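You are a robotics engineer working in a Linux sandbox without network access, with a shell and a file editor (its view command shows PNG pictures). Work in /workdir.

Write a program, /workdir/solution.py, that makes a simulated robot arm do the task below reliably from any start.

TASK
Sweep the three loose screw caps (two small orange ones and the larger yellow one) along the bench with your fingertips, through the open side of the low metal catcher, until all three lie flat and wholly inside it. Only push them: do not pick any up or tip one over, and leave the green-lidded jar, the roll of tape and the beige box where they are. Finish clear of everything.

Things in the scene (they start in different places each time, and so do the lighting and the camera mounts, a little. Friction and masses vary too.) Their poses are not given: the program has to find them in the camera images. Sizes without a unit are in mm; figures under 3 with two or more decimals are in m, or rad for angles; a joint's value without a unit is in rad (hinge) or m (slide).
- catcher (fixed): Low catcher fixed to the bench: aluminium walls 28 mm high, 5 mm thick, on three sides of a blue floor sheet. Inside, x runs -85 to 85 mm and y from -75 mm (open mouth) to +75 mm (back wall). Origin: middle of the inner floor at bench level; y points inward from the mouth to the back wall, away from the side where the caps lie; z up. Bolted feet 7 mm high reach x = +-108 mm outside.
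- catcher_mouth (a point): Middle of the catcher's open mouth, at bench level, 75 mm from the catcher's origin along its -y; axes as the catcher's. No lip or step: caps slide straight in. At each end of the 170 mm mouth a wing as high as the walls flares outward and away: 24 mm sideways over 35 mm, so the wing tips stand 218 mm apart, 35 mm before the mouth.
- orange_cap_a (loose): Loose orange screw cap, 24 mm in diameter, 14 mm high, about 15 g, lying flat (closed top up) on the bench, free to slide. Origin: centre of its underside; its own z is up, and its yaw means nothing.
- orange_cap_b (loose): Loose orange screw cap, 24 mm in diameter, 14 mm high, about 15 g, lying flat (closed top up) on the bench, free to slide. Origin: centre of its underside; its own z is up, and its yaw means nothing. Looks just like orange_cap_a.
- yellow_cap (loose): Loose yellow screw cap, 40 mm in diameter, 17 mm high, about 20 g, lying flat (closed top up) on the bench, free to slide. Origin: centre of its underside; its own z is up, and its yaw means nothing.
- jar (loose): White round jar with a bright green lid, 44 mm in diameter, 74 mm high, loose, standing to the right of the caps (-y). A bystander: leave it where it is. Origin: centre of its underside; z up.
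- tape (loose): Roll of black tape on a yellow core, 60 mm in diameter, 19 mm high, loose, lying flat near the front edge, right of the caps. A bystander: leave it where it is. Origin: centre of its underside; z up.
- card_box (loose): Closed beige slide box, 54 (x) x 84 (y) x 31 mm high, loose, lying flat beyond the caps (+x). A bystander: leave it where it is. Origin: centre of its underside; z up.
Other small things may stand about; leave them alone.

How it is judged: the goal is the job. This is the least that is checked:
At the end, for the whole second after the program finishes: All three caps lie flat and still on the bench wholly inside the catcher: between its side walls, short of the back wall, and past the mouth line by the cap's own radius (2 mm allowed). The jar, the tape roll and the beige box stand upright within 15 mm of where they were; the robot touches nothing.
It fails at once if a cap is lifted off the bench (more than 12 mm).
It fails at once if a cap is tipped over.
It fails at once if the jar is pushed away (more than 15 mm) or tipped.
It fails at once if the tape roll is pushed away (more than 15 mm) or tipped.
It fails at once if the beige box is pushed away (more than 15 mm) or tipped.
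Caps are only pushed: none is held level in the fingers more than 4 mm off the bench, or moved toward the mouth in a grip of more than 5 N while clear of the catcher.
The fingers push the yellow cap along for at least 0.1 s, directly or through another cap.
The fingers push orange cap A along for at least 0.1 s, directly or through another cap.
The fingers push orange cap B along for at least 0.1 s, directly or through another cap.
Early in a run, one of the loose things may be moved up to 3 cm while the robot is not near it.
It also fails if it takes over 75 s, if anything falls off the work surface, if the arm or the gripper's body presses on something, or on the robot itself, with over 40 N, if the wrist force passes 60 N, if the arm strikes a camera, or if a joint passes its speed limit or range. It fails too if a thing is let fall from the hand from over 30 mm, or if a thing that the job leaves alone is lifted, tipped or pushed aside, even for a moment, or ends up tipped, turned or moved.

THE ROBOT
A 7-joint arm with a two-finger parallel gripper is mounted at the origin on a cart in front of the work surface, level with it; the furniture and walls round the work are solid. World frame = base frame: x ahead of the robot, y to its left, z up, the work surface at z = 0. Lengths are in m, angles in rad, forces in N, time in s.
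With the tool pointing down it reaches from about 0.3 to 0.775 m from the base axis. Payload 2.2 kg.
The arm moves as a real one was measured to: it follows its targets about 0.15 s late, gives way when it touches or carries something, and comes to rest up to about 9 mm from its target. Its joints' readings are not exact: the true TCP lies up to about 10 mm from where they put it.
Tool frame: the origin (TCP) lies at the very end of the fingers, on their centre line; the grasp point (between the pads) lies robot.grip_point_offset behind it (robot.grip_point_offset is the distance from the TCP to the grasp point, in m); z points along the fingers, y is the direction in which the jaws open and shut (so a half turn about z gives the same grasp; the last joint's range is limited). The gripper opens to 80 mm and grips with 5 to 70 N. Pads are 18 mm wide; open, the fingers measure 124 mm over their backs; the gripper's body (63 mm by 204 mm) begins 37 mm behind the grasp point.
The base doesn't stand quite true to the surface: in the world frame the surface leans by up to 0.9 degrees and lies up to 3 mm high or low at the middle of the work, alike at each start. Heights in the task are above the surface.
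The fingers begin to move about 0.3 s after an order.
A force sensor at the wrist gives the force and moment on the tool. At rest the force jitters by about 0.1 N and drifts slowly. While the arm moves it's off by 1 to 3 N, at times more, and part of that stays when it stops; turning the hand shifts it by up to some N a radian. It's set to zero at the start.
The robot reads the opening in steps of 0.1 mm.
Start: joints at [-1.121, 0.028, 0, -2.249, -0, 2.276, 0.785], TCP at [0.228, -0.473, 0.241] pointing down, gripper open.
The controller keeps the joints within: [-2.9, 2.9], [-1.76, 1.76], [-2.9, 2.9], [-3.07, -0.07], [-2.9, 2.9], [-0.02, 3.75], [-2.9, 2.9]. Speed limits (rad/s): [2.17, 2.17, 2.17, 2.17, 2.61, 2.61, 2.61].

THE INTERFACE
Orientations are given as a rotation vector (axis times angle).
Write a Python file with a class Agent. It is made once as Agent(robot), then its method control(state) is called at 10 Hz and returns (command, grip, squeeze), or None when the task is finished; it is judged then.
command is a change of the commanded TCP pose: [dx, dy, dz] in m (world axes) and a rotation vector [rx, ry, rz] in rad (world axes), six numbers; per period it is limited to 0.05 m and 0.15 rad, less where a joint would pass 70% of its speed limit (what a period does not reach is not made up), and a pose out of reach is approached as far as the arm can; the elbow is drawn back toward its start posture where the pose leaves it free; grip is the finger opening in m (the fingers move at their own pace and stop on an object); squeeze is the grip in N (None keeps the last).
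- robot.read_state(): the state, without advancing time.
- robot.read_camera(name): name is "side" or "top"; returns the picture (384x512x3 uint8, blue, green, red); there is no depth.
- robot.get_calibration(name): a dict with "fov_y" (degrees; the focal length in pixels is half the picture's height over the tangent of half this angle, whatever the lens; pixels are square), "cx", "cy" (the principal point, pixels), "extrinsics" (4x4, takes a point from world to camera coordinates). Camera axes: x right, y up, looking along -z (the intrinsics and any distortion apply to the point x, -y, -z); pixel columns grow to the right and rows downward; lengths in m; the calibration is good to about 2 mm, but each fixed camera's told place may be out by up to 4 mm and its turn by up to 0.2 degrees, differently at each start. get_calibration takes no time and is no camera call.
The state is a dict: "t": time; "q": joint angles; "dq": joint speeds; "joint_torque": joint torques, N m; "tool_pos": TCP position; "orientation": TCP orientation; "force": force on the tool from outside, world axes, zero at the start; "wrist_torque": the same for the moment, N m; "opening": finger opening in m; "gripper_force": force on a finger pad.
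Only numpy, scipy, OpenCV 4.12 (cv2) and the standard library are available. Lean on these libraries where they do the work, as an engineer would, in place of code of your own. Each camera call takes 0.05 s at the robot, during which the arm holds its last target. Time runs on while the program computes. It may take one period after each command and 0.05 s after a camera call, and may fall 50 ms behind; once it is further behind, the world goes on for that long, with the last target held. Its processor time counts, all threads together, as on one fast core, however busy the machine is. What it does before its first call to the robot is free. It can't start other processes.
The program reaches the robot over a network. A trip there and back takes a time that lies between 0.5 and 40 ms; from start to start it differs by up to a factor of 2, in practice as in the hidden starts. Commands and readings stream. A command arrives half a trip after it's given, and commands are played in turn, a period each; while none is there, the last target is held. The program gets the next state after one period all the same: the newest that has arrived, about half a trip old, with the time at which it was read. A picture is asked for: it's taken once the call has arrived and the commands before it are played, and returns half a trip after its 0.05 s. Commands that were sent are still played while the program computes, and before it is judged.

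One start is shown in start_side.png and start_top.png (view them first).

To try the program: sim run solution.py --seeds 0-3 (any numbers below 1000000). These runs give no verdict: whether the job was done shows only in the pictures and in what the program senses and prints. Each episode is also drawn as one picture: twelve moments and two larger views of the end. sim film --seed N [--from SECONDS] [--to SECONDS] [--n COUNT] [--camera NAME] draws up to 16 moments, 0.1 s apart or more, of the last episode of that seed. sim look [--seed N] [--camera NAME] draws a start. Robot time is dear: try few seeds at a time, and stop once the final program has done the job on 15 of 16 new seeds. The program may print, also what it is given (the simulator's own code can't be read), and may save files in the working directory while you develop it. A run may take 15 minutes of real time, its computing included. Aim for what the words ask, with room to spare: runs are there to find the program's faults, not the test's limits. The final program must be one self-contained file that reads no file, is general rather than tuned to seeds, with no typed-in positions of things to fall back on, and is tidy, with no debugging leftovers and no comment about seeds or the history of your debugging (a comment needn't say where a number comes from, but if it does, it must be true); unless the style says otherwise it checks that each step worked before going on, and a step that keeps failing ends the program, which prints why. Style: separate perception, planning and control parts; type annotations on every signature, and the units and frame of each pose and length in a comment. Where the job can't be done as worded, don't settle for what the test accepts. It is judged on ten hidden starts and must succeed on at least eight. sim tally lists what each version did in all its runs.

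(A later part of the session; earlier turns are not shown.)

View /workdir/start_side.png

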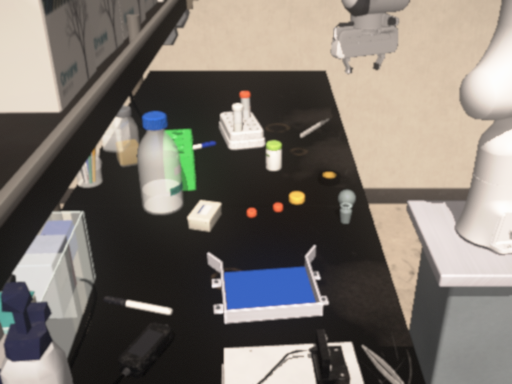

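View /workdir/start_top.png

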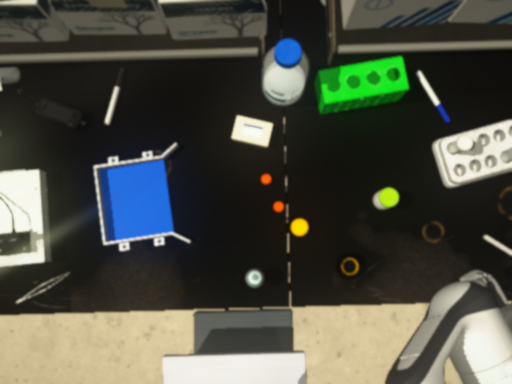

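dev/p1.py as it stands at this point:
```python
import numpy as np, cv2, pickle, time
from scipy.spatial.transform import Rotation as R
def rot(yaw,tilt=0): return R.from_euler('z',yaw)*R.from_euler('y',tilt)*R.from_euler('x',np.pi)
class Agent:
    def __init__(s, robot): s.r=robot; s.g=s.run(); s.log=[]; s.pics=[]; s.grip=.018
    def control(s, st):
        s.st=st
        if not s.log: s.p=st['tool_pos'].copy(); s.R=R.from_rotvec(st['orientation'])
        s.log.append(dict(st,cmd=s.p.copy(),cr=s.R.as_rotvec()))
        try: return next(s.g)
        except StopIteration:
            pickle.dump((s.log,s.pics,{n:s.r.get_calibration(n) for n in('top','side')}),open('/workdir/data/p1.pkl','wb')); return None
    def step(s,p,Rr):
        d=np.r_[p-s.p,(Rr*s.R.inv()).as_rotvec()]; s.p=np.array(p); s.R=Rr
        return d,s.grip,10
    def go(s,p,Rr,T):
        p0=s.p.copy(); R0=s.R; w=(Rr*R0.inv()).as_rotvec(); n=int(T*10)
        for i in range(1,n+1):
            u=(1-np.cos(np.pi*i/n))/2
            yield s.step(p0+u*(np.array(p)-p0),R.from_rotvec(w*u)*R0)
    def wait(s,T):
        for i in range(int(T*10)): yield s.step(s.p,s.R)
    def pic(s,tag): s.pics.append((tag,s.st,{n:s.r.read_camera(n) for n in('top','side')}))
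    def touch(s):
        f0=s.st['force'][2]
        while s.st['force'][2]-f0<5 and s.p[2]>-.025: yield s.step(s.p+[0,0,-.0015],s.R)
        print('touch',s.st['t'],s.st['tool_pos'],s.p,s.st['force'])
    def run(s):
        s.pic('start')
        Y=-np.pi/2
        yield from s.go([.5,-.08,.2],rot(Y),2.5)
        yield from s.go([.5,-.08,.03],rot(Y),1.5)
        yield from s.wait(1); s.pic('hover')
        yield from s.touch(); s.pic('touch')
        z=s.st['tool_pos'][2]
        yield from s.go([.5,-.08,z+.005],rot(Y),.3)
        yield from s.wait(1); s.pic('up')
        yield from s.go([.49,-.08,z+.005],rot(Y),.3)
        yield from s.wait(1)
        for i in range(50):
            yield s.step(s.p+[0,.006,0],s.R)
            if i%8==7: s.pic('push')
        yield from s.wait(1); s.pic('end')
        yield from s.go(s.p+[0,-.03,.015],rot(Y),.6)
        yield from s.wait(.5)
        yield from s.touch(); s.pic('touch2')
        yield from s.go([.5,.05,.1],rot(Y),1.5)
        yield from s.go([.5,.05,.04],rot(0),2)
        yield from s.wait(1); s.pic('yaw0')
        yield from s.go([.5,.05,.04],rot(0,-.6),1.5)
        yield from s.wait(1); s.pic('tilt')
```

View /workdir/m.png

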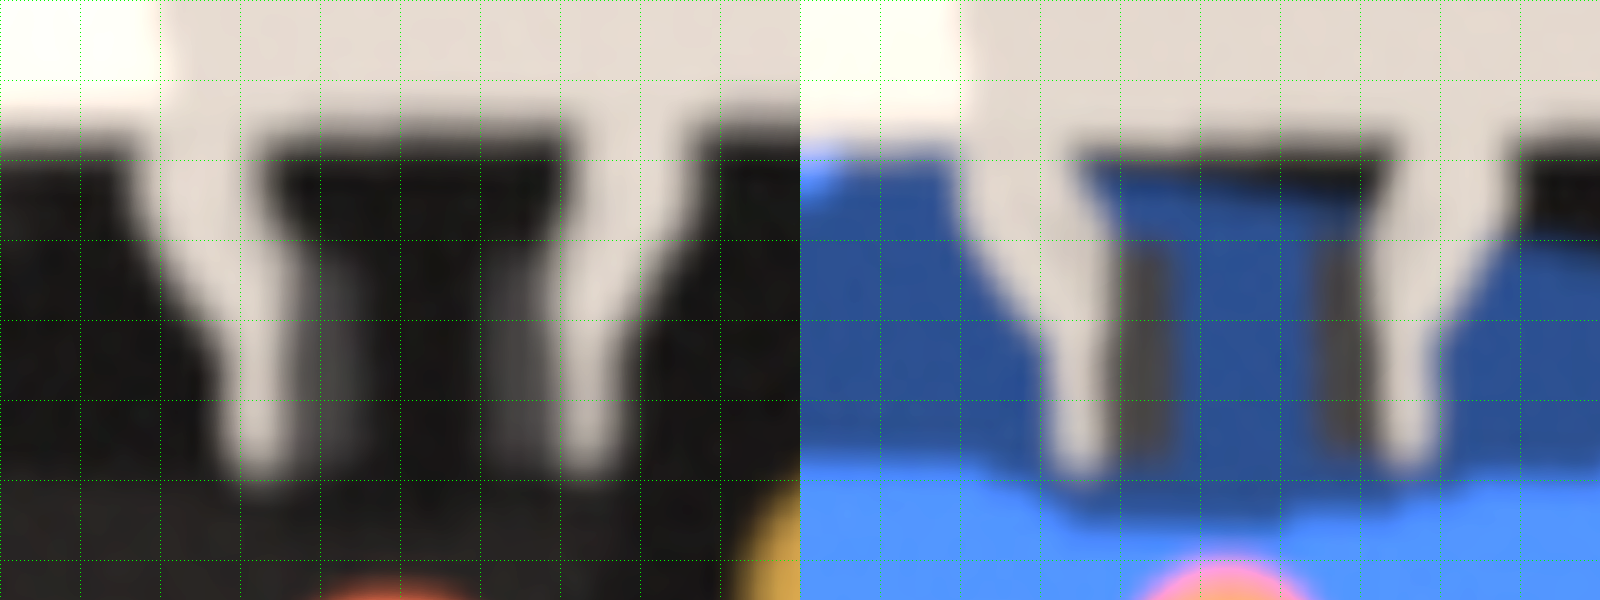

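```bash
cd /workdir; cat > solution.py <<'E'
"""Sweep three screw caps into a low catcher with the fingertips.

The fingers are held a little closer together than a cap is wide, so that the cap
rides in the notch between them without being gripped. Each cap is pushed straight
in; one that lies where the gripper's body would hit something is first pushed into
the open.

Lengths are in m, angles in rad, forces in N and times in s. Frames:
  map      world axes as the top camera sees them, z = 0 on the bench
  robot    world axes as the joint readings give them (a few mm off the map)
  catcher  origin in the middle of its floor, y from the mouth to the back wall
  hand     origin at the TCP; forward (the way the notch faces), sideways (along
           the jaws) and up
"""
from __future__ import annotations

from collections import deque
from dataclasses import dataclass
from itertools import product
from typing import Any, Callable, Generator, Iterator

import cv2
import numpy as np
from scipy.cluster.vq import kmeans2
from scipy.optimize import linear_sum_assignment
from scipy.spatial.transform import Rotation

Array = np.ndarray
Command = tuple[Array, float, float]  # TCP change (m, rad, world axes), opening (m), grip (N)
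Steps = Generator[Command, None, Any]  # an action: one command per control period


class TaskFailure(Exception):
    """A step cannot be made to work; the message says why."""


# ------------------------------------------------------------------ things and sizes


@dataclass(frozen=True)
class CapKind:
    name: str
    count: int
    radius: float  # m
    height: float  # m
    hues: tuple[int, int]  # OpenCV hue range
    openings: tuple[float, float]  # m, finger gaps that cradle it: usual, narrow


ORANGE = CapKind("orange", 2, 0.012, 0.014, (0, 16), (0.018, 0.015))
YELLOW = CapKind("yellow", 1, 0.020, 0.017, (17, 33), (0.029, 0.023))
CAP_KINDS = (ORANGE, YELLOW)

CATCHER_HALF = np.array([0.085, 0.075])  # m, catcher frame, inner floor
WALL_HEIGHT, WALL_THICKNESS = 0.028, 0.005  # m
WING = np.array([0.024, -0.035])  # m, catcher frame, from the mouth's +x end to the wing tip
BOX_SIZE, BOX_HEIGHT = np.array([0.054, 0.084]), 0.031  # m
TAPE_RADIUS, TAPE_CORE_RADIUS, TAPE_HEIGHT = 0.030, 0.017, 0.019  # m
CLUTTER_HEIGHT = 0.11  # m, assumed for the jar and for everything of unknown size
PAD_HALF_WIDTH = 0.009  # m, hand frame, forward
PICTURE_SHAPE = (384, 512)  # rows, columns


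def direction(angle: float) -> Array:
    """Horizontal unit vector at `angle` (rad) from +x."""
    return np.array([np.cos(angle), np.sin(angle)])


def axes(angle: float) -> Array:
    """Rows: the x and y axes of a plane frame turned by `angle` (rad)."""
    return np.array([direction(angle), direction(angle + np.pi / 2)])


def at_height(xy: Array, z: float) -> Array:
    """Points (..., 2) raised to height `z` (m), in the same frame."""
    return np.concatenate([xy, np.full(np.shape(xy)[:-1] + (1,), z)], axis=-1)


def polyline(corners: Array, spacing: float) -> Array:
    """Points along `corners`, at most `spacing` (m) apart, in the same frame."""
    legs = [np.linspace(a, b, int(np.linalg.norm(b - a) / spacing) + 2)
            for a, b in zip(corners[:-1], corners[1:])]
    return np.vstack(legs)


@dataclass(eq=False)
class Cap:
    kind: CapKind
    xy: Array  # m, map frame
    seen: bool = True  # False while xy is only where a push should have left it


@dataclass(frozen=True)
class Catcher:
    centre: Array  # m, map frame
    inward: float  # rad, map frame, direction from the mouth to the back wall

    def to_map(self, local: Array) -> Array:
        """Catcher frame to map frame, m."""
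        return self.centre + local @ axes(self.inward - np.pi / 2)

    def to_local(self, xy: Array) -> Array:
        """Map frame to catcher frame, m."""
        return (xy - self.centre) @ axes(self.inward - np.pi / 2).T

    def walls(self) -> Array:
        """Corners of the walls' centre line from wing tip to wing tip: m, map frame."""
        mouth = np.array([CATCHER_HALF[0] + WALL_THICKNESS / 2, -CATCHER_HALF[1]])
        side = np.array([mouth + WING, mouth, CATCHER_HALF + WALL_THICKNESS / 2])
        return self.to_map(np.vstack([side, side[::-1] * [-1, 1]]))

    def holds(self, cap: Cap) -> bool:
        """Whether the cap is between the walls with its rim 12 mm or more past the mouth."""
        local = self.to_local(cap.xy)
        between_walls = np.all(np.abs(local) < CATCHER_HALF)
        return bool(between_walls and local[1] - cap.kind.radius > 0.012 - CATCHER_HALF[1])


# ------------------------------------------------------------------------ perception


class Camera:
    """Pinhole camera; points are in m, map frame, and pixels are (column, row)."""

    def __init__(self, calibration: dict[str, Any]) -> None:
        extrinsics = np.asarray(calibration["extrinsics"], float)
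        self.rotation = np.diag([1.0, -1.0, -1.0]) @ extrinsics[:3, :3]
        self.position = -extrinsics[:3, :3].T @ extrinsics[:3, 3]
        self.focal = PICTURE_SHAPE[0] / 2 / np.tan(np.radians(calibration["fov_y"]) / 2)
        self.principal = np.array([calibration["cx"], calibration["cy"]])

    def project(self, points: Array) -> Array:
        local = (points - self.position) @ self.rotation.T
        return local[..., :2] / local[..., 2:] * self.focal + self.principal

    def on_plane(self, pixels: Array, z: float) -> Array:
        """Where the pixels' rays meet the level plane at height `z`: xy."""
        rays = at_height((pixels - self.principal) / self.focal, 1.0) @ self.rotation
        return self.position[:2] + rays[..., :2] * (z - self.position[2]) / rays[..., 2:]

    def pixel_size(self, point: Array) -> float:
        """Width (m) that one pixel covers at `point`."""
        return float((point - self.position) @ self.rotation[2] / self.focal)

    def silhouette(self, points: Array) -> Array:
        """Mask of the convex hull of `points` (n, 3)."""
        mask = np.zeros(PICTURE_SHAPE, np.uint8)
        hull = cv2.convexHull(np.round(self.project(points)).astype(np.int32))
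        cv2.fillConvexPoly(mask, hull, 1)
        return mask > 0


def circle(centre: Array, radius: float, count: int = 24) -> Array:
    """Points on a level circle: m, in the frame of `centre` (xy)."""
    return centre + radius * direction(np.linspace(0, 2 * np.pi, count, endpoint=False)).T


def outlines(mask: Array) -> list[Array]:
    """Outer contour of each blob, as (n, 2) pixels."""
    contours, _ = cv2.findContours(mask.astype(np.uint8), cv2.RETR_EXTERNAL, cv2.CHAIN_APPROX_NONE)
    return [contour[:, 0].astype(np.float32) for contour in contours]


def fit_rectangle(points: Array) -> tuple[Array, Array, float]:
    """Centre (m), short and long side (m) and the short side's direction (rad) round xy points."""
    centre, sides, degrees = cv2.minAreaRect((points * 1000).astype(np.float32))
    angle = np.radians(degrees) + (np.pi / 2 if sides[0] > sides[1] else 0.0)
    return np.array(centre) / 1000, np.sort(sides) / 1000, angle


def find_caps(camera: Camera, picture: Array, kind: CapKind) -> list[Array]:
    """Centres (m, map frame) of the blobs with this kind's colour and size."""
    hue, saturation, _ = cv2.split(cv2.cvtColor(picture, cv2.COLOR_BGR2HSV))
    hue = np.where(hue > 170, 0, hue)
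    warm = (cv2.subtract(picture[..., 2], picture[..., 0]) > 70) & (saturation > 115)
    mask = (warm & (hue >= kind.hues[0]) & (hue <= kind.hues[1])).astype(np.uint8)
    mask = cv2.morphologyEx(mask, cv2.MORPH_OPEN, np.ones((3, 3), np.uint8))
    count, labels, stats, centroids = cv2.connectedComponentsWithStats(mask)
    found = []
    for label in range(1, count):
        centre = at_height(camera.on_plane(centroids[label], kind.height / 2), kind.height / 2)
        sight = (camera.position - centre) / np.linalg.norm(camera.position - centre)
        area = (np.pi * kind.radius ** 2 * sight[2]
                + 2 * kind.radius * kind.height * np.hypot(*sight[:2]))
        share = stats[label, cv2.CC_STAT_AREA] * camera.pixel_size(centre) ** 2 / area
        if 0.65 < share < 1.5:
            found.append(centre[:2])
        elif kind.count == 2 and 1.5 <= share < 2.8:
            pixels = np.argwhere(labels == label)[:, ::-1].astype(float)
            ends = pixels[[pixels[:, 0].argmin(), pixels[:, 0].argmax()]]
            found.extend(camera.on_plane(kmeans2(pixels, ends, minit="matrix")[0], kind.height / 2))
    return found


def find_catcher(camera: Camera, picture: Array, caps_xy: Array) -> Catcher | None:
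    """The catcher, from its blue floor; its mouth faces `caps_xy` (m, map frame)."""
    for outline in outlines(cv2.subtract(picture[..., 0], picture[..., 2]) > 55):
        centre, sides, angle = fit_rectangle(camera.on_plane(outline, 0.0))
        if np.all(np.abs(sides - 2 * CATCHER_HALF[::-1]) < 0.012):
            inward = direction(angle) * np.sign(direction(angle) @ (centre - caps_xy))
            return Catcher(centre, float(np.arctan2(inward[1], inward[0])))
    return None


def find_box(camera: Camera, bright: Array) -> Array | None:
    """Corners (m, map frame) of the box; eroding first parts it from things it touches."""
    inset = 0.018  # m
    pixel = camera.pixel_size(at_height(camera.position[:2], BOX_HEIGHT))
    depth = cv2.distanceTransform(bright.astype(np.uint8), cv2.DIST_L2, cv2.DIST_MASK_PRECISE)
    best, least = None, 0.010
    for outline in outlines(depth * pixel > inset):
        centre, sides, angle = fit_rectangle(camera.on_plane(outline, BOX_HEIGHT))
        misfit = np.abs(sides + 2 * inset - BOX_SIZE).max()
        if misfit < least:
            corners = np.array([[1, 1], [1, -1], [-1, -1], [-1, 1]]) * BOX_SIZE / 2
            best, least = centre + corners @ axes(angle), misfit
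    return best


def find_tape(camera: Camera, picture: Array) -> Array | None:
    """Centre (m, map frame) of the tape roll, of which only the yellow core shows."""
    radius = TAPE_CORE_RADIUS / camera.pixel_size(at_height(camera.position[:2], TAPE_HEIGHT))
    half = int(1.7 * radius)
    from_centre = np.hypot(*np.mgrid[-half:half + 1, -half:half + 1])
    ring = np.exp(-((from_centre - radius) / 1.8) ** 2).astype(np.float32)
    yellowness = cv2.subtract(picture[..., 1], picture[..., 0]).astype(np.float32)
    _, score, _, corner = cv2.minMaxLoc(cv2.matchTemplate(yellowness, ring, cv2.TM_CCOEFF_NORMED))
    return camera.on_plane(np.array(corner) + half, TAPE_HEIGHT) if score > 0.6 else None


def find_fingertips(camera: Camera, picture: Array, guess: Array, heading: float,
                    opening: float) -> Array | None:
    """TCP (m, map frame) of upright fingers resting on the bench near `guess` (m, map frame).

    A drawing of the fingers' light grey backs is matched to the picture.
    """
    zoom, reach = 4, np.array([11, 8])  # search range in pixels
    # m, hand frame: convex pieces of a finger as (out from the pad's face, up)
    pieces = ([(0.0085, 0.0), (0.0145, 0.0), (0.0145, 0.015), (0.0085, 0.015)],
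              [(0.0085, 0.015), (0.0145, 0.015), (0.024, 0.030), (0.010, 0.030)],
              [(0.010, 0.030), (0.024, 0.030), (0.024, 0.046), (0.012, 0.046)])
    forward, sideways = axes(heading)
    shapes = [camera.project(np.array(
        [[*(guess + side * (opening / 2 + out) * sideways + face * PAD_HALF_WIDTH * forward), up]
         for out, up in piece for face in (-1, 1)])) for side in (-1, 1) for piece in pieces]
    corners = np.vstack(shapes)
    tcp_pixel = camera.project(at_height(guess, 0.0))
    top_row = camera.project(at_height(guess, 0.028))[1]
    low = np.floor([corners[:, 0].min() - 2, top_row]).astype(int)
    high = np.ceil(corners.max(axis=0) + [2, 4]).astype(int)
    if np.any(low < reach) or np.any(high + reach > PICTURE_SHAPE[::-1]):
        return None
    drawing = np.zeros((high - low)[::-1] * zoom, np.float32)
    for shape in shapes:
        hull = cv2.convexHull(np.round((shape - low + 0.5) * zoom - 0.5).astype(np.int32))
        cv2.fillConvexPoly(drawing, hull, 1.0)
    (left, top), (right, bottom) = low - reach, high + reach
    greyness = picture[top:bottom, left:right].min(axis=2).astype(np.float32)
    scores = cv2.matchTemplate(
        cv2.resize(greyness, None, fx=zoom, fy=zoom, interpolation=cv2.INTER_CUBIC),
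        cv2.GaussianBlur(drawing, (0, 0), 0.8 * zoom), cv2.TM_CCOEFF_NORMED)
    _, score, _, corner = cv2.minMaxLoc(scores)
    if score < 0.8:
        return None
    return camera.on_plane(tcp_pixel + np.array(corner) / zoom - reach, 0.0)


class Scene:
    """What is on the bench, in the map frame, kept up to date from the two cameras."""

    CAMERA_DISAGREEMENT = 0.035  # m, most by which the cameras differ as calibrated
    SIDE_NOISE = 0.007  # m, a smaller shift seen only by the side camera is not believed
    TRACKING_RANGE = 0.11  # m, farthest a cap is looked for from where it should be

    def __init__(self, robot: Any) -> None:
        self.robot = robot
        self.top = Camera(robot.get_calibration("top"))
        self.side = Camera(robot.get_calibration("side"))
        self.caps: list[Cap] = []
        self.catcher: Catcher | None = None
        self.box: Array | None = None  # m, corners
        self.tape: Array | None = None  # m, centre
        self.clutter = np.zeros(PICTURE_SHAPE, bool)  # top picture: all other standing things

    def discover(self) -> str | None:
        """Find everything from scratch; returns what is missing, if anything."""
        top, side = self.robot.read_camera("top"), self.robot.read_camera("side")
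        caps, offsets = [], []
        for kind in CAP_KINDS:
            # Only things lying on the bench appear at the same place in both views.
            from_top = np.reshape(find_caps(self.top, top, kind), (-1, 2))
            from_side = np.reshape(find_caps(self.side, side, kind), (-1, 2))
            apart = np.linalg.norm(from_top[:, None] - from_side[None], axis=2)
            matches = zip(*linear_sum_assignment(np.minimum(apart, self.CAMERA_DISAGREEMENT)))
            pairs = sorted(matches, key=apart.__getitem__)[:kind.count]
            if len(pairs) < kind.count or apart[pairs[-1]] > self.CAMERA_DISAGREEMENT:
                return f"the {kind.name} caps"
            caps += [Cap(kind, from_top[i]) for i, _ in pairs]
            offsets += [from_top[i] - from_side[j] for i, j in pairs]
        self.caps = caps
        self.side.position[:2] += np.median(offsets, axis=0)
        self.catcher = find_catcher(self.top, top, np.mean([cap.xy for cap in caps], axis=0))
        if self.catcher is None:
            return "the catcher"
        self._update_obstacles(top)
        return "the beige box" if self.box is None else None

    def update(self) -> None:
        """Look again; whatever the arm hides keeps its last known place."""
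        top, side = self.robot.read_camera("top"), self.robot.read_camera("side")
        for kind in CAP_KINDS:
            from_top = find_caps(self.top, top, kind)
            found = from_top + [xy for xy in find_caps(self.side, side, kind)
                                if all(np.linalg.norm(xy - t) > 2 * kind.radius for t in from_top)]
            caps = [cap for cap in self.caps if cap.kind is kind]
            apart = np.array([[np.linalg.norm(cap.xy - xy) for xy in found] for cap in caps])
            for i, j in zip(*linear_sum_assignment(np.minimum(apart, self.TRACKING_RANGE))):
                is_news = j < len(from_top) or not caps[i].seen or apart[i, j] > self.SIDE_NOISE
                if is_news and apart[i, j] < self.TRACKING_RANGE:
                    caps[i].xy, caps[i].seen = found[j], True
        self._update_obstacles(top)

    def cap_near(self, kind: CapKind, xy: Array) -> Array | None:
        """The cap of this kind that the side camera sees nearest `xy` (m, map frame)."""
        found = find_caps(self.side, self.robot.read_camera("side"), kind)
        return min(found, key=lambda other: np.linalg.norm(other - xy), default=None)

    def fingertips(self, guess: Array, heading: float, opening: float) -> Array | None:
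        """See `find_fingertips`."""
        return find_fingertips(self.side, self.robot.read_camera("side"), guess, heading, opening)

    def bystanders(self) -> Array:
        """Outline points of all that must not be touched: rows of x, y, height (m, map frame)."""
        edges = [outline[::2] for outline in outlines(self.clutter)]
        points = [at_height(self.top.on_plane(edge, z), CLUTTER_HEIGHT)
                  for edge in edges for z in (0.0, CLUTTER_HEIGHT)]
        points.append(at_height(polyline(self.box[[0, 1, 2, 3, 0]], 0.005), BOX_HEIGHT))
        if self.tape is not None:
            points.append(at_height(circle(self.tape, TAPE_RADIUS), TAPE_HEIGHT))
        return np.vstack(points)

    def _hidden_by_arm(self) -> Array:
        """Top-picture mask that generously covers the hand, wrist and forearm."""
        state = self.robot.read_state()
        tcp = np.asarray(state["tool_pos"])
        along_fingers = Rotation.from_rotvec(state["orientation"]).apply([0, 0, 1])
        hand, wrist = tcp - 0.08 * along_fingers, tcp - 0.28 * along_fingers
        outward = wrist[:2] / np.linalg.norm(wrist[:2])
        # (centre, radius): m, robot frame
        discs = [(tcp, 0.06), (hand, 0.125), (wrist, 0.08),
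                 (wrist - at_height(0.09 * outward, 0.0), 0.135),
                 (at_height(0.15 * outward, 0.65), 0.13)]
        return self.top.silhouette(np.vstack([at_height(circle(c[:2], r), c[2]) for c, r in discs]))

    def _update_obstacles(self, picture: Array) -> None:
        hidden = self._hidden_by_arm()
        bright = (picture.max(axis=2) > 75) & ~hidden
        for cap in self.caps:
            bright &= ~self.top.silhouette(
                at_height(circle(cap.xy, cap.kind.radius + 0.006), cap.kind.height / 2))
        box, tape = find_box(self.top, bright), find_tape(self.top, picture)
        if box is not None and not np.any(hidden & self._covering(box, 0.008, BOX_HEIGHT)):
            self.box = box
        if tape is not None:
            self.tape = tape
        if self.box is not None:
            bright &= ~self._covering(self.box, 0.006, BOX_HEIGHT)
        bright &= ~self._covering(self.catcher.walls(), 0.022, WALL_HEIGHT)
        # Opening removes seams, stains and scratches.
        kernel = cv2.getStructuringElement(cv2.MORPH_ELLIPSE, (7, 7))
        solid = cv2.morphologyEx(bright.astype(np.uint8), cv2.MORPH_OPEN, kernel) > 0
        near_hidden = cv2.dilate(hidden.astype(np.uint8), kernel) > 0
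        self.clutter = solid | (self.clutter & near_hidden)

    def _covering(self, corners: Array, margin: float, height: float) -> Array:
        """Top-picture mask of a prism on `corners`, grown by `margin` (m, map frame)."""
        rim = np.vstack([circle(corner, margin) for corner in corners])
        return self.top.silhouette(np.vstack([at_height(rim, 0.0), at_height(rim, height)]))


# -------------------------------------------------------------------------- planning

BACK_OFF = 0.008  # m, the fingers draw back from the cap by this much before rising


@dataclass(frozen=True)
class Push:
    """One straight push, made with the hand at a fixed orientation."""

    cap: Cap
    start: Array  # m, map frame, the cap's centre before
    goal: Array  # m, map frame, the cap's centre after
    heading: float  # rad, map frame, the way the notch faces
    lean: float  # rad, forward tilt of the hand over the cap
    opening: float  # m
    standoff: float  # m, from the cap to where the fingers come down

    @property
    def nest(self) -> float:
        """How far (m, hand frame) the cradled cap's centre is ahead of the TCP."""
        kind = self.cap.kind
        overhang = (kind.height - PAD_HALF_WIDTH * np.sin(self.lean)) * np.tan(self.lean)
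        return (np.sqrt(kind.radius ** 2 - self.opening ** 2 / 4)
                + PAD_HALF_WIDTH / np.cos(self.lean) + overhang)

    def route(self) -> Array:
        """TCP waypoints (m, map frame): landing, first contact, end, drawn back."""
        behind = self.nest + np.array([[self.standoff], [0.0], [0.0], [BACK_OFF]])
        caps = np.array([self.start, self.start, self.goal, self.goal])
        return caps - behind * direction(self.heading)


def hand_blocks(opening: float, lean: float) -> Array:
    """Blocks round the hand as it touches the bench.

    Rows: underside's height, forward centre, forward half-length, sideways half-width
    (m, hand frame but with heights from the bench).
    """
    # m, along the fingers from the TCP: start, end, then half-thickness and half-width
    start, end, thick, wide = np.array([
        (0.000, 0.018, PAD_HALF_WIDTH, opening / 2 + 0.016),  # fingertips
        (0.018, 0.046, 0.011, opening / 2 + 0.024),  # finger roots
        (0.038, 0.110, 0.0315, 0.102),  # body, with 8 mm to spare below it
        (0.100, 0.200, 0.055, 0.055)]).T  # wrist
    sin, cos = np.sin(lean), np.cos(lean)
    return np.column_stack([start * cos + (PAD_HALF_WIDTH - thick) * sin, (start + end) / 2 * sin,
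                            (end - start) / 2 * sin + thick * cos, wide])


def hand_clearance(push: Push, stations: Array, obstacles: Array) -> Array:
    """Least level distance (m) from each obstacle (x, y, height) to the hand.

    The TCP passes through `stations`; both are in m, map frame.
    """
    frame = axes(push.heading).T
    forward, sideways = ((obstacles[:, :2] @ frame).T[:, :, None] - (stations @ frame).T[:, None])
    least = np.full(len(obstacles), np.inf)
    for underside, centre, half_length, half_width in hand_blocks(push.opening, push.lean):
        tall = obstacles[:, 2] > underside
        squared = (np.maximum(np.abs(forward[tall] - centre) - half_length, 0) ** 2
                   + np.maximum(np.abs(sideways[tall]) - half_width, 0) ** 2)
        least[tall] = np.minimum(least[tall], np.sqrt(squared.min(axis=1)))
    return least


def distance_to_track(push: Push, points: Array) -> Array:
    """Distance (m) from each point (m, map frame) to the track of the cap's centre."""
    track, offsets = push.goal - push.start, points[:, :2] - push.start
    along = np.clip(offsets @ track / (track @ track), 0, 1)
    return np.linalg.norm(offsets - along[:, None] * track, axis=1)


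def crowding(clearance: float, wanted: float, least: float) -> float:
    """Cost of a clearance (m): 0 from `wanted` up, 1 at contact, infinite below `least`."""
    return np.inf if clearance < least else max(0.0, 1 - clearance / wanted) ** 2


class Planner:
    """Chooses the push with the most room round it, in one state of the scene."""

    GOAL_DEPTHS = (0.030, 0.005, -0.020)  # m, catcher y, for the first, second and third cap
    GOAL_LANES = (0.0, -0.018, 0.018, -0.036, 0.036)  # m, catcher x
    SKEWS = np.radians([0, -15, 15, -28, 28])  # notch's heading less the push's direction
    STANDOFFS = (0.014, 0.007)  # m: usual, short
    STAGING_HEADINGS = np.radians(np.arange(-60, 181, 15))  # within the last joint's range
    STAGING_LENGTHS = (0.045, 0.07, 0.095)  # m
    STAGING_LEAN = np.radians(22)  # carries the gripper's body away from things behind it
    STAGING_COST = 1.5

    def __init__(self, scene: Scene) -> None:
        self.catcher, self.caps = scene.catcher, scene.caps
        self.bystanders = scene.bystanders()
        self.walls = at_height(polyline(self.catcher.walls(), 0.008), WALL_HEIGHT)
        self.waiting = [cap for cap in self.caps if not self.catcher.holds(cap)]

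    def next_push(self) -> Push | None:
        """The best delivery, or a push into the open if that makes for a better one."""
        best, least = None, np.inf
        for cap in self.waiting:
            push, cost = self._cheapest(self._deliveries(cap, cap.xy, thorough=True), least)
            if push is not None:
                best, least = push, cost
        stagings = [option for cap in self.waiting for option in self._stagings(cap)]
        for push, cost in sorted(stagings, key=lambda option: option[1]):
            if cost < least and (cost := cost + self.risk(push)) < least:
                options = self._deliveries(push.cap, push.goal, thorough=False)
                delivery, further_cost = self._cheapest(options, least - cost)
                if delivery is not None:
                    best, least = push, cost + further_cost
        return best

    def risk(self, push: Push) -> float:
        """Cost of coming close to things during the push; infinite if too close."""
        stations = polyline(push.route(), 0.008)
        radius = push.cap.kind.radius

        def room(obstacles: Array) -> float:
            to_cap = distance_to_track(push, obstacles) - radius
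            near = to_cap < 0.16
            to_hand = hand_clearance(push, stations, obstacles[near])
            return min(to_hand.min(initial=np.inf), to_cap.min())

        cost = 10 * crowding(room(self.bystanders), 0.018, 0.004)
        if np.isinf(cost):
            return cost
        cost += 4 * crowding(room(self.walls) - WALL_THICKNESS / 2, 0.012, 0.003)
        others = [cap for cap in self.caps if cap is not push.cap]
        centres = np.array([at_height(cap.xy, cap.kind.height) for cap in others])
        radii = np.array([cap.kind.radius for cap in others])
        landing = hand_clearance(push, stations[:1], centres) - radii
        passing = np.minimum(hand_clearance(push, stations, centres),
                             distance_to_track(push, centres) - radius) - radii
        # Coming down on another cap could tip it; brushing past one only slides it.
        return (cost + 4 * crowding(landing.min(), 0.010, 0.003)
                + crowding(passing.min(), 0.008, -0.010))

    def _cheapest(self, options: Iterator[tuple[Push, float]],
                  limit: float) -> tuple[Push | None, float]:
        best = None
        for push, cost in sorted(options, key=lambda option: option[1]):
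            if cost < limit and (cost := cost + self.risk(push)) < limit:
                best, limit = push, cost
        return best, limit

    def _deliveries(self, cap: Cap, start: Array, thorough: bool) -> Iterator[tuple[Push, float]]:
        """Pushes from `start` (m, map frame) into the catcher, each with its own cost."""
        depth = self.GOAL_DEPTHS[len(self.caps) - len(self.waiting)]
        count = None if thorough else 1
        for lane, skew, opening, standoff in product(
                self.GOAL_LANES, self.SKEWS[:count], cap.kind.openings[:count],
                self.STANDOFFS[:count]):
            goal = self.catcher.to_map(np.array([lane, depth]))
            course = np.arctan2(*(goal - start)[::-1])
            notch_half_angle = np.arcsin(opening / 2 / cap.kind.radius)
            if np.cos(course - self.catcher.inward) > 0.6 and abs(skew) < 0.75 * notch_half_angle:
                push = Push(cap, start, goal, course + skew, 0.0, opening, standoff)
                yield push, self._awkwardness(push) + 2 * skew ** 2 + abs(lane)

    def _stagings(self, cap: Cap) -> Iterator[tuple[Push, float]]:
        """Short pushes to a new place on the bench, each with its own cost."""
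        for heading, length, lean, standoff in product(
                self.STAGING_HEADINGS, self.STAGING_LENGTHS, (0.0, self.STAGING_LEAN),
                self.STANDOFFS):
            goal = cap.xy + length * direction(heading)
            push = Push(cap, cap.xy, goal, heading, lean, cap.kind.openings[0], standoff)
            yield push, self.STAGING_COST + self._awkwardness(push) + 0.5 * lean + length

    def _awkwardness(self, push: Push) -> float:
        return (0.4 * (push.opening < push.cap.kind.openings[0])
                + 0.4 * (push.standoff < self.STANDOFFS[0]))


# --------------------------------------------------------------------------- control

PERIOD = 0.1  # s
SQUEEZE = 5.0  # N, the lightest there is; the fingers never close on anything


def hand_rotation(pose: Array) -> Rotation:
    """Tool orientation for a pose: x, y, z (m, robot frame), heading, lean (rad)."""
    return Rotation.from_euler("ZYX", [pose[3], pose[4], np.pi])


class Arm:
    """Follows poses: x, y, z (m, robot frame), heading, lean (rad).

    Joint friction keeps the arm several mm from its target, so an integrating trim is
    added to the target until the measured pose agrees with the wanted one.
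    """

    POSITION_GAIN, ROTATION_GAIN = 0.3, 0.15  # share of the error trimmed per period
    MAX_TRIM = np.array([0.02] * 3 + [0.06] * 3)  # m and rad
    TURN_RATE = 1.1  # rad/s
    TOUCH_SPEED, TOUCH_FORCE = 0.015, 3.0  # m/s, N

    def __init__(self, state: dict[str, Any]) -> None:
        self.state = state
        forward = Rotation.from_rotvec(state["orientation"]).apply([1, 0, 0])
        self.pose = np.array([*state["tool_pos"], np.arctan2(forward[1], forward[0]), 0.0])
        self.recent = deque([self.pose] * 3, maxlen=3)
        self.trim = np.zeros(6)  # m and rad, world axes
        self.target_position = self.pose[:3]  # m, robot frame, as last commanded
        self.target_rotation = hand_rotation(self.pose)
        self.opening = float(state["opening"])  # m, wanted

    @property
    def position(self) -> Array:
        """Measured TCP: m, robot frame."""
        return np.asarray(self.state["tool_pos"])

    @property
    def force(self) -> Array:
        """Measured force on the tool: N, world axes."""
        return np.asarray(self.state["force"])

    def step(self, pose: Array) -> Command:
        """The command that makes `pose` the wanted one."""
        due = (self.recent[0] + self.recent[1]) / 2  # the arm lags by a period and a half
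        motion = self.recent[2] - self.recent[0]
        error = due[:3] - self.position
        travel = np.linalg.norm(motion[:3])
        if travel > 0.004:  # an error along the way is only a matter of timing
            error -= motion[:3] * (error @ motion[:3]) / travel ** 2
        if travel < 0.04 and np.linalg.norm(motion[3:]) < 0.05:
            turn = hand_rotation(due) * Rotation.from_rotvec(self.state["orientation"]).inv()
            self.trim += np.r_[self.POSITION_GAIN * error, self.ROTATION_GAIN * turn.as_rotvec()]
            self.trim = np.clip(self.trim, -self.MAX_TRIM, self.MAX_TRIM)
        position = pose[:3] + self.trim[:3]
        rotation = Rotation.from_rotvec(self.trim[3:]) * hand_rotation(pose)
        change = np.r_[position - self.target_position,
                       (rotation * self.target_rotation.inv()).as_rotvec()]
        self.pose, self.target_position, self.target_rotation = pose, position, rotation
        self.recent.append(pose)
        return change, self.opening, SQUEEZE

    def follow(self, legs: list[tuple[Array, float]],
               halt: Callable[[], bool] | None = None) -> Steps:
        """Pass through (pose, speed in m/s) legs; returns False if `halt` stopped the move."""
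        strides, previous = [], self.pose
        for pose, speed in legs:
            change = pose - previous
            duration = max(np.linalg.norm(change[:3]) / speed,
                           np.linalg.norm(change[3:]) / self.TURN_RATE)
            count = max(1, int(np.ceil(duration / PERIOD)))
            strides += [change / count] * count
            previous = pose
        eased = np.apply_along_axis(np.convolve, 0, strides, np.ones(3) / 3)
        for pose in self.pose + np.cumsum(eased, axis=0):
            if halt is not None and halt():
                return False
            yield self.step(pose)
        return True

    def settle(self, tolerance: float, patience: float = 1.2) -> Steps:
        """Hold the pose until the TCP is within `tolerance` (m) or `patience` (s) runs out."""
        for _ in range(round(patience / PERIOD)):
            yield self.step(self.pose)
            error = np.linalg.norm(self.position - self.pose[:3])
            if error < tolerance:
                return
        if error > tolerance + 0.006:
            raise TaskFailure(f"the arm stays {1000 * error:.0f} mm from where it should be")

    def touch_down(self, fast_to: float, lowest: float) -> Steps:
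        """Descend, slowly below `fast_to`, until the fingers meet something.

        Returns the height of contact, or None if there is none above `lowest`
        (all m, robot frame).
        """
        resting = self.force[2]
        slow_from, bottom = self.pose.copy(), self.pose.copy()
        slow_from[2], bottom[2] = fast_to, lowest

        def pressed() -> bool:
            slow = self.position[2] < fast_to + 0.002
            return self.force[2] - resting > self.TOUCH_FORCE * (1 if slow else 2)

        if (yield from self.follow([(slow_from, 0.12), (bottom, self.TOUCH_SPEED)], pressed)):
            return None
        contact = self.pose.copy()
        contact[2] = self.position[2]
        self.recent.extend([contact] * 3)
        self.trim[2] = 0.0
        yield self.step(contact)
        return contact[2]


class Agent:
    """Runs the task: survey, then look, plan and push until every cap is inside."""

    TRAVEL_HEIGHT = 0.14  # m, TCP above the bench, clear of the clutter
    SWEEP_HEIGHT = 0.005  # m, fingertips above the bench
    TRAVEL_SPEED, RISE_SPEED, SWEEP_SPEED, CONTACT_SPEED = 0.35, 0.16, 0.08, 0.035  # m/s
    BLOCKED_FORCE = 12.0  # N
    CHECK_SPACING = 0.07  # m of pushing between looks at the cap
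    MAX_TRIES, MAX_PUSHES = 3, 8
    LAST_PUSH_TIME = 62.0  # s

    def __init__(self, robot: Any) -> None:
        cv2.setNumThreads(1)
        self.scene = Scene(robot)
        self.arm = Arm(robot.read_state())
        self.offset = np.zeros(2)  # m, map xy less robot xy
        self.floor_point = np.zeros(3)  # m, robot frame, where the catcher's floor was touched
        self.steps = self._run()

    def control(self, state: dict[str, Any]) -> Command | None:
        self.arm.state = state
        return next(self.steps, None)

    def _run(self) -> Steps:
        try:
            yield from self._discover()
            yield from self._survey()
            yield from self._sweep_all()
            print("Done: all three caps are seen inside the catcher.")
        except TaskFailure as failure:
            print(f"Giving up: {failure}.")
            yield from self._rise()

    def _discover(self) -> Steps:
        for _ in range(self.MAX_TRIES):
            missing = self.scene.discover()
            if missing is None:
                return
            yield self.arm.step(self.arm.pose)
        raise TaskFailure(f"cannot find {missing}")

    def _survey(self) -> Steps:
        """Touch the catcher's empty floor to learn its height and the map-to-robot offset."""
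        spot = self.scene.catcher.to_map(np.array([0.0, -0.03]))
        heading = np.arctan2(*(self.scene.side.position[:2] - spot)[::-1])
        self.arm.opening = ORANGE.openings[0]
        yield from self._travel(spot, heading, 0.0)
        for _ in range(self.MAX_TRIES):
            height = yield from self.arm.touch_down(0.018, -0.025)
            if height is None:
                raise TaskFailure("cannot feel the catcher's floor")
            self.floor_point = at_height(self.arm.position[:2], height)
            located = self._locate_fingertips(0.035)
            yield from self._rise()
            if located:
                return
        raise TaskFailure("cannot see the fingertips")

    def _sweep_all(self) -> Steps:
        failures = 0
        for _ in range(self.MAX_PUSHES):
            self.scene.update()
            if self._all_inside():
                yield from self._inspect()
                if self._all_inside():
                    return
            push = yield from self._line_up()
            if self.arm.state["t"] > self.LAST_PUSH_TIME:
                raise TaskFailure("no time is left for another push")
            trouble = yield from self._push(push)
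            yield from self._rise()
            failures = failures + 1 if trouble else 0
            if trouble:
                print(f"Push of the {push.cap.kind.name} cap stopped: {trouble}.")
            if failures == self.MAX_TRIES:
                raise TaskFailure(f"{failures} pushes in a row failed")
        raise TaskFailure(f"a cap is still outside after {self.MAX_PUSHES} pushes")

    def _all_inside(self) -> bool:
        return all(self.scene.catcher.holds(cap) for cap in self.scene.caps)

    def _inspect(self) -> Steps:
        """Move clear of the catcher and see every cap afresh."""
        yield from self._travel(self.scene.catcher.to_map(np.array([0.0, -0.30])),
                                self.arm.pose[3], 0.0)
        for cap in self.scene.caps:
            cap.seen = False
        for _ in range(self.MAX_TRIES):
            self.scene.update()
            if all(cap.seen for cap in self.scene.caps):
                return
            yield self.arm.step(self.arm.pose)
        raise TaskFailure("cannot see every cap to confirm that it is inside")

    def _line_up(self) -> Steps:
        """Plan a push and hover over its start; returns it once a last look bears it out."""
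        for _ in range(self.MAX_TRIES):
            planner = Planner(self.scene)
            push = planner.next_push()
            if push is None:
                raise TaskFailure("no push keeps clear of the other things")
            planned_risk = planner.risk(push)
            self.arm.opening = push.opening
            yield from self._travel(push.route()[0], push.heading, push.lean)
            self.scene.update()
            in_place = np.linalg.norm(push.cap.xy - push.start) < 0.004
            if in_place and Planner(self.scene).risk(push) < planned_risk + 1.5:
                return push
        raise TaskFailure("the scene keeps changing")

    def _push(self, push: Push) -> Steps:
        """Make the push from above its start; returns what went wrong, if anything."""
        arm = self.arm
        if abs(arm.state["opening"] - push.opening) > 0.002:
            yield from arm.settle(0.0, patience=0.6)
        if abs(arm.state["opening"] - push.opening) > 0.002:
            return "the fingers did not reach their opening"
        dip = PAD_HALF_WIDTH * np.sin(push.lean)  # m, fingertip's lowest edge below the TCP
        expected = self.floor_point[2] + dip
        height = yield from arm.touch_down(expected + 0.011, expected - 0.018)
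        if height is None or height > expected + 0.009:
            return "the fingers did not land on the bench"
        landing = at_height(arm.position[:2], height - dip)
        faces_camera = push.lean == 0 and self._faces_side_camera(push, np.radians(30))
        if faces_camera:
            self._locate_fingertips(0.012)

        def sweeping(xy: Array) -> Array:
            z = self._bench_height(xy - self.offset, landing) + dip + self.SWEEP_HEIGHT
            return np.array([*(xy - self.offset), z, push.heading, push.lean])

        ready, contact, end, _ = (sweeping(xy) for xy in push.route())
        yield from arm.follow([(ready, self.CONTACT_SPEED)])
        yield from arm.settle(0.002)
        push.cap.seen = False
        watch = PushWatch(self, push)
        if (yield from arm.follow([(contact, self.CONTACT_SPEED), (end, self.SWEEP_SPEED)],
                                  watch.halt)):
            yield from arm.settle(0.004, patience=0.5)
            push.cap.xy = self.cradle(push)
        drawn_back = arm.pose.copy()
        drawn_back[:2] -= BACK_OFF * direction(push.heading)
        yield from arm.follow([(drawn_back, self.SWEEP_SPEED)])
        return watch.trouble

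    def cradle(self, push: Push) -> Array:
        """Where (m, map frame) a cap riding in the notch is now."""
        return self.arm.position[:2] + self.offset + push.nest * direction(push.heading)

    def _faces_side_camera(self, push: Push, within: float) -> bool:
        """Whether the notch faces the side camera to `within` (rad)."""
        sight = self.scene.side.position[:2] - push.start
        return bool(direction(push.heading) @ sight > np.cos(within) * np.linalg.norm(sight))

    def _bench_height(self, xy: Array, landing: Array) -> float:
        """Height under `xy` on the slope from `landing` to the catcher (all m, robot frame)."""
        span = self.floor_point - landing
        share = (xy - landing[:2]) @ span[:2] / max(span[:2] @ span[:2], 0.1 ** 2)
        return landing[2] + share * span[2]

    def _locate_fingertips(self, largest_change: float) -> bool:
        """Correct the offset, by up to `largest_change` (m), with the fingers on the bench."""
        guess = self.arm.position[:2] + self.offset
        seen = self.scene.fingertips(guess, self.arm.pose[3], self.arm.state["opening"])
        if seen is None or np.linalg.norm(seen - guess) > largest_change:
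            return False
        self.offset = self.offset + seen - guess
        return True

    def _travel(self, xy: Array, heading: float, lean: float) -> Steps:
        """Move, above the clutter, to over `xy` (m, map frame)."""
        pose = np.array([*(xy - self.offset), self.floor_point[2] + self.TRAVEL_HEIGHT,
                         heading, lean])
        yield from self.arm.follow([(pose, self.TRAVEL_SPEED)])
        yield from self.arm.settle(0.005)

    def _rise(self) -> Steps:
        pose = self.arm.pose.copy()
        pose[2] = max(pose[2], self.floor_point[2] + self.TRAVEL_HEIGHT)
        yield from self.arm.follow([(pose, self.RISE_SPEED)])


class PushWatch:
    """Halts a push if the fingers are blocked or the cap slips out of the notch."""

    def __init__(self, agent: Agent, push: Push) -> None:
        self.agent, self.push = agent, push
        self.resting_force = agent.arm.force  # N, world axes
        self.checked_at = push.start  # m, map frame
        self.in_view = agent._faces_side_camera(push, np.radians(50))
        self.trouble: str | None = None

    def halt(self) -> bool:
        agent, cap = self.agent, self.push.cap
        cradle = agent.cradle(self.push)
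        if np.linalg.norm(agent.arm.force - self.resting_force) > agent.BLOCKED_FORCE:
            cap.xy, self.trouble = cradle, "the fingers were blocked"
        elif self.in_view and np.linalg.norm(cradle - self.checked_at) > agent.CHECK_SPACING:
            self.checked_at = cradle
            seen = agent.scene.cap_near(cap.kind, cradle)
            if seen is not None and np.linalg.norm(seen - cradle) < agent.scene.TRACKING_RANGE:
                cap.xy = seen
                ahead, aside = axes(self.push.heading) @ (seen - cradle)
                if abs(aside) > cap.kind.radius + 0.004 or ahead < -0.025:
                    self.trouble = "the cap slipped out of the notch"
        return self.trouble is not None
E
cat > dev/off.py <<'E'
import sys,pickle,time; sys.path.insert(0,'/workdir')
from solution import *
np.set_printoptions(precision=3,suppress=True,linewidth=200)
class Fake:
    def __init__(s,d): s.d=d; s.st=dict(tool_pos=np.array([.228,-.473,.241]),orientation=np.array([-2.66,1.67,0]))
    def get_calibration(s,n): return s.d[n][0]
    def read_camera(s,n): return s.d[n][1]
    def read_state(s): return s.st
def draw(sc,im):
    im=im.copy()
    for p in sc.bystanders():
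        cv2.circle(im,tuple(sc.top.project(at_height(p[:2],0 if p[2]>.1 else p[2])).round().astype(int)),0,(0,0,255) if p[2]>.1 else (255,0,255))
    cv2.polylines(im,[sc.top.project(at_height(sc.catcher.walls(),.028)).round().astype(np.int32)],False,(0,160,0))
    for c in sc.caps: cv2.drawMarker(im,tuple(sc.top.project(at_height(c.xy,.008)).round().astype(int)),(0,0,0),0,5)
    for o in outlines(sc._hidden_by_arm()): cv2.polylines(im,[o.astype(np.int32)],True,(255,255,0))
    return im
def desc(p): return f'{p.cap.kind.name} {p.start}->{p.goal} hd {np.degrees(p.heading):.0f} skew {np.degrees(p.heading-np.arctan2(*(p.goal-p.start)[::-1])):.0f} lean {np.degrees(p.lean):.0f} op {p.opening} so {p.standoff}'
if __name__=='__main__':
  ims=[]
  for s in range(16):
    d=pickle.load(open(f'/workdir/data/start_{s}.pkl','rb')); sc=Scene(Fake(d)); p0=sc.side.position.copy()
    t=time.time(); m=sc.discover(); print(s,m,'%.3f'%(time.time()-t),(sc.side.position-p0)*1e3,sc.tape, [ ((sc.cap_near(c.kind,c.xy)-c.xy)*1e3).round(1) for c in sc.caps])
    ims.append(draw(sc,d['top'][1]))
    for k in range(6):
        t=time.time(); pl=Planner(sc)
        if not pl.waiting: break
        p=pl.next_push()
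        if p is None: print('   NONE'); break
        print('   ',desc(p),'risk %.2f t %.2f'%(pl.risk(p),time.time()-t)); p.cap.xy=p.goal
  cv2.imwrite('/workdir/m.png',np.vstack([np.hstack(ims[i:i+4]) for i in range(0,16,4)]))
  log,pics,cal=pickle.load(open('/workdir/data/p1.pkl','rb'))
  sc=Scene(Fake({n:(cal[n],pics[0][2][n]) for n in cal})); sc.discover(); ims=[]
  for tag,st,im in pics:
    sc.robot.d={n:(cal[n],im[n]) for n in cal}; sc.robot.st=st; sc.update(); ims.append(draw(sc,im['top']))
    f=sc.fingertips(st['tool_pos'][:2],np.pi/2,.018)
    print(tag,None if f is None else (f-st['tool_pos'][:2])*1e3,[((c.xy-st['tool_pos'][:2])*1e3).round(1) for c in sc.caps])
  cv2.imwrite('/workdir/m2.png',np.vstack([np.hstack(ims[i:i+4]) for i in range(2,14,4)]))
E
python3 dev/off.py
```

View /workdir/m.png

View /workdir/m2.png

```text
0 None 0.048 [  4.292 -10.166   0.   ] [ 0.339 -0.273] [array([-0.4, -0.6]), array([0. , 0.4]), array([0.6, 0. ])]
    orange [ 0.489 -0.02 ]->[0.498 0.252] hd 88 skew 0 lean 0 op 0.018 so 0.014 risk 0.00 t 0.04
    orange [ 0.556 -0.165]->[0.457 0.237] hd 119 skew 15 lean 0 op 0.018 so 0.014 risk 0.04 t 0.05
    yellow [ 0.435 -0.023]->[ 0.48  -0.023] hd 0 skew 0 lean 22 op 0.029 so 0.014 risk 0.00 t 0.12
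    yellow [ 0.48  -0.023]->[0.486 0.204] hd 89 skew 0 lean 0 op 0.029 so 0.014 risk 0.00 t 0.01
1 None 0.025 [-1.351  8.264  0.   ] [ 0.342 -0.254] [array([0. , 1.5]), array([-0.3, -1.6]), array([ 0., -0.])]
    orange [ 0.484 -0.161]->[0.473 0.295] hd 91 skew 0 lean 0 op 0.018 so 0.014 risk 0.00 t 0.12
    yellow [ 0.539 -0.039]->[0.513 0.279] hd 95 skew 0 lean 0 op 0.029 so 0.014 risk 0.00 t 0.12
    orange [ 0.422 -0.098]->[ 0.454 -0.13 ] hd -45 skew 0 lean 22 op 0.018 so 0.014 risk 0.00 t 0.15
    orange [ 0.454 -0.13 ]->[0.484 0.246] hd 85 skew 0 lean 0 op 0.018 so 0.014 risk 0.00 t 0.01
2 None 0.025 [ -2.227 -11.986   0.   ] [ 0.349 -0.263] [array([0., 0.]), array([0.4, 1.2]), array([-0.9, -0.4])]
    orange [ 0.484 -0.063]->[0.478 0.255] hd 91 skew 0 lean 0 op 0.018 so 0.014 risk 0.00 t 0.02
    yellow [ 0.548 -0.061]->[0.438 0.238] hd 110 skew 0 lean 0 op 0.029 so 0.014 risk 0.00 t 0.11
    orange [ 0.432 -0.052]->[ 0.477 -0.052] hd 0 skew 0 lean 22 op 0.018 so 0.014 risk 0.00 t 0.12
    orange [ 0.477 -0.052]->[0.468 0.206] hd 92 skew 0 lean 0 op 0.018 so 0.014 risk 0.00 t 0.01
3 the beige box 0.025 [1.309 5.716 0.   ] [ 0.355 -0.291] [array([-0.1,  0.2]), array([ 1., -0.]), array([ 0. , -1.9])]
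Traceback (most recent call last):
  File "/workdir/dev/off.py", line 23, in <module>
    ims.append(draw(sc,d['top'][1]))
               ~~~~^^^^^^^^^^^^^^^^
  File "/workdir/dev/off.py", line 11, in draw
    for p in sc.bystanders():
             ~~~~~~~~~~~~~^^
  File "/workdir/solution.py", line 337, in bystanders
    points.append(at_height(polyline(self.box[[0, 1, 2, 3, 0]], 0.005), BOX_HEIGHT))
                                     ~~~~~~~~^^^^^^^^^^^^^^^^^
TypeError: 'NoneType' object is not subscriptable
```

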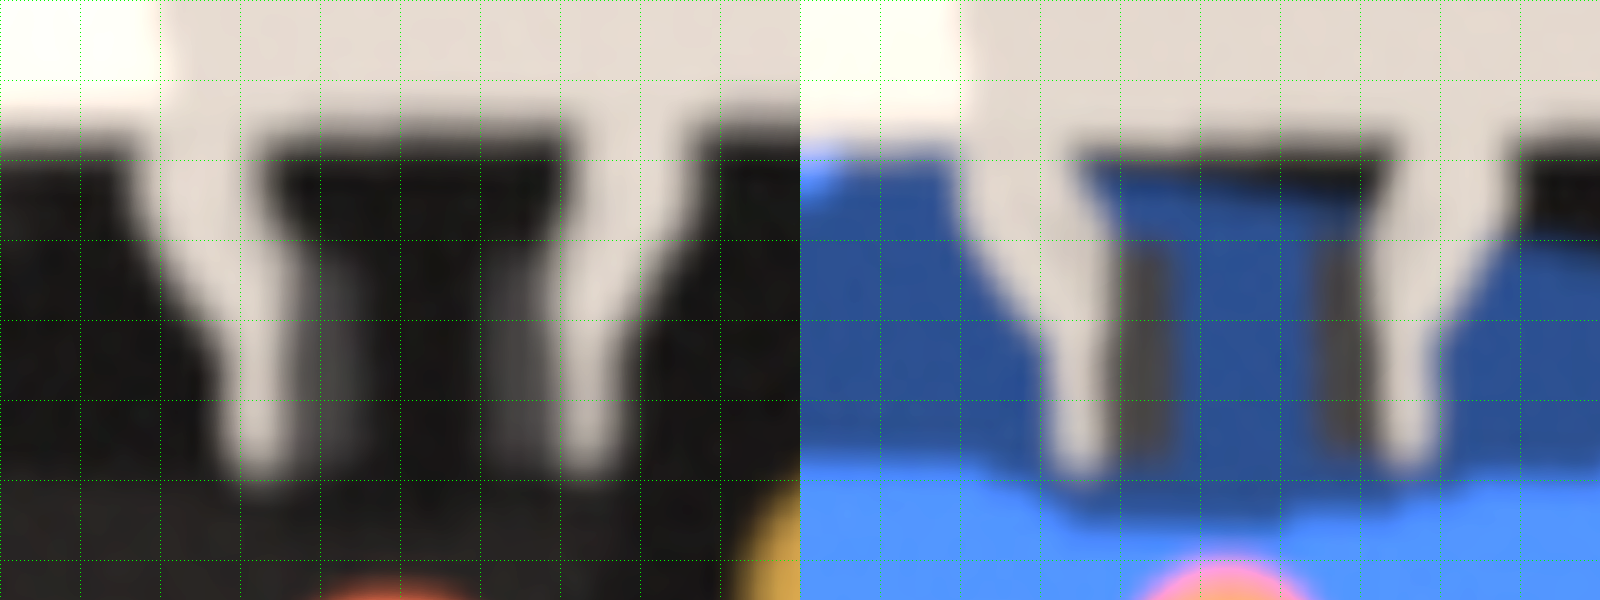

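```text
The path /workdir/m2.png does not exist. Please provide a valid path.
```

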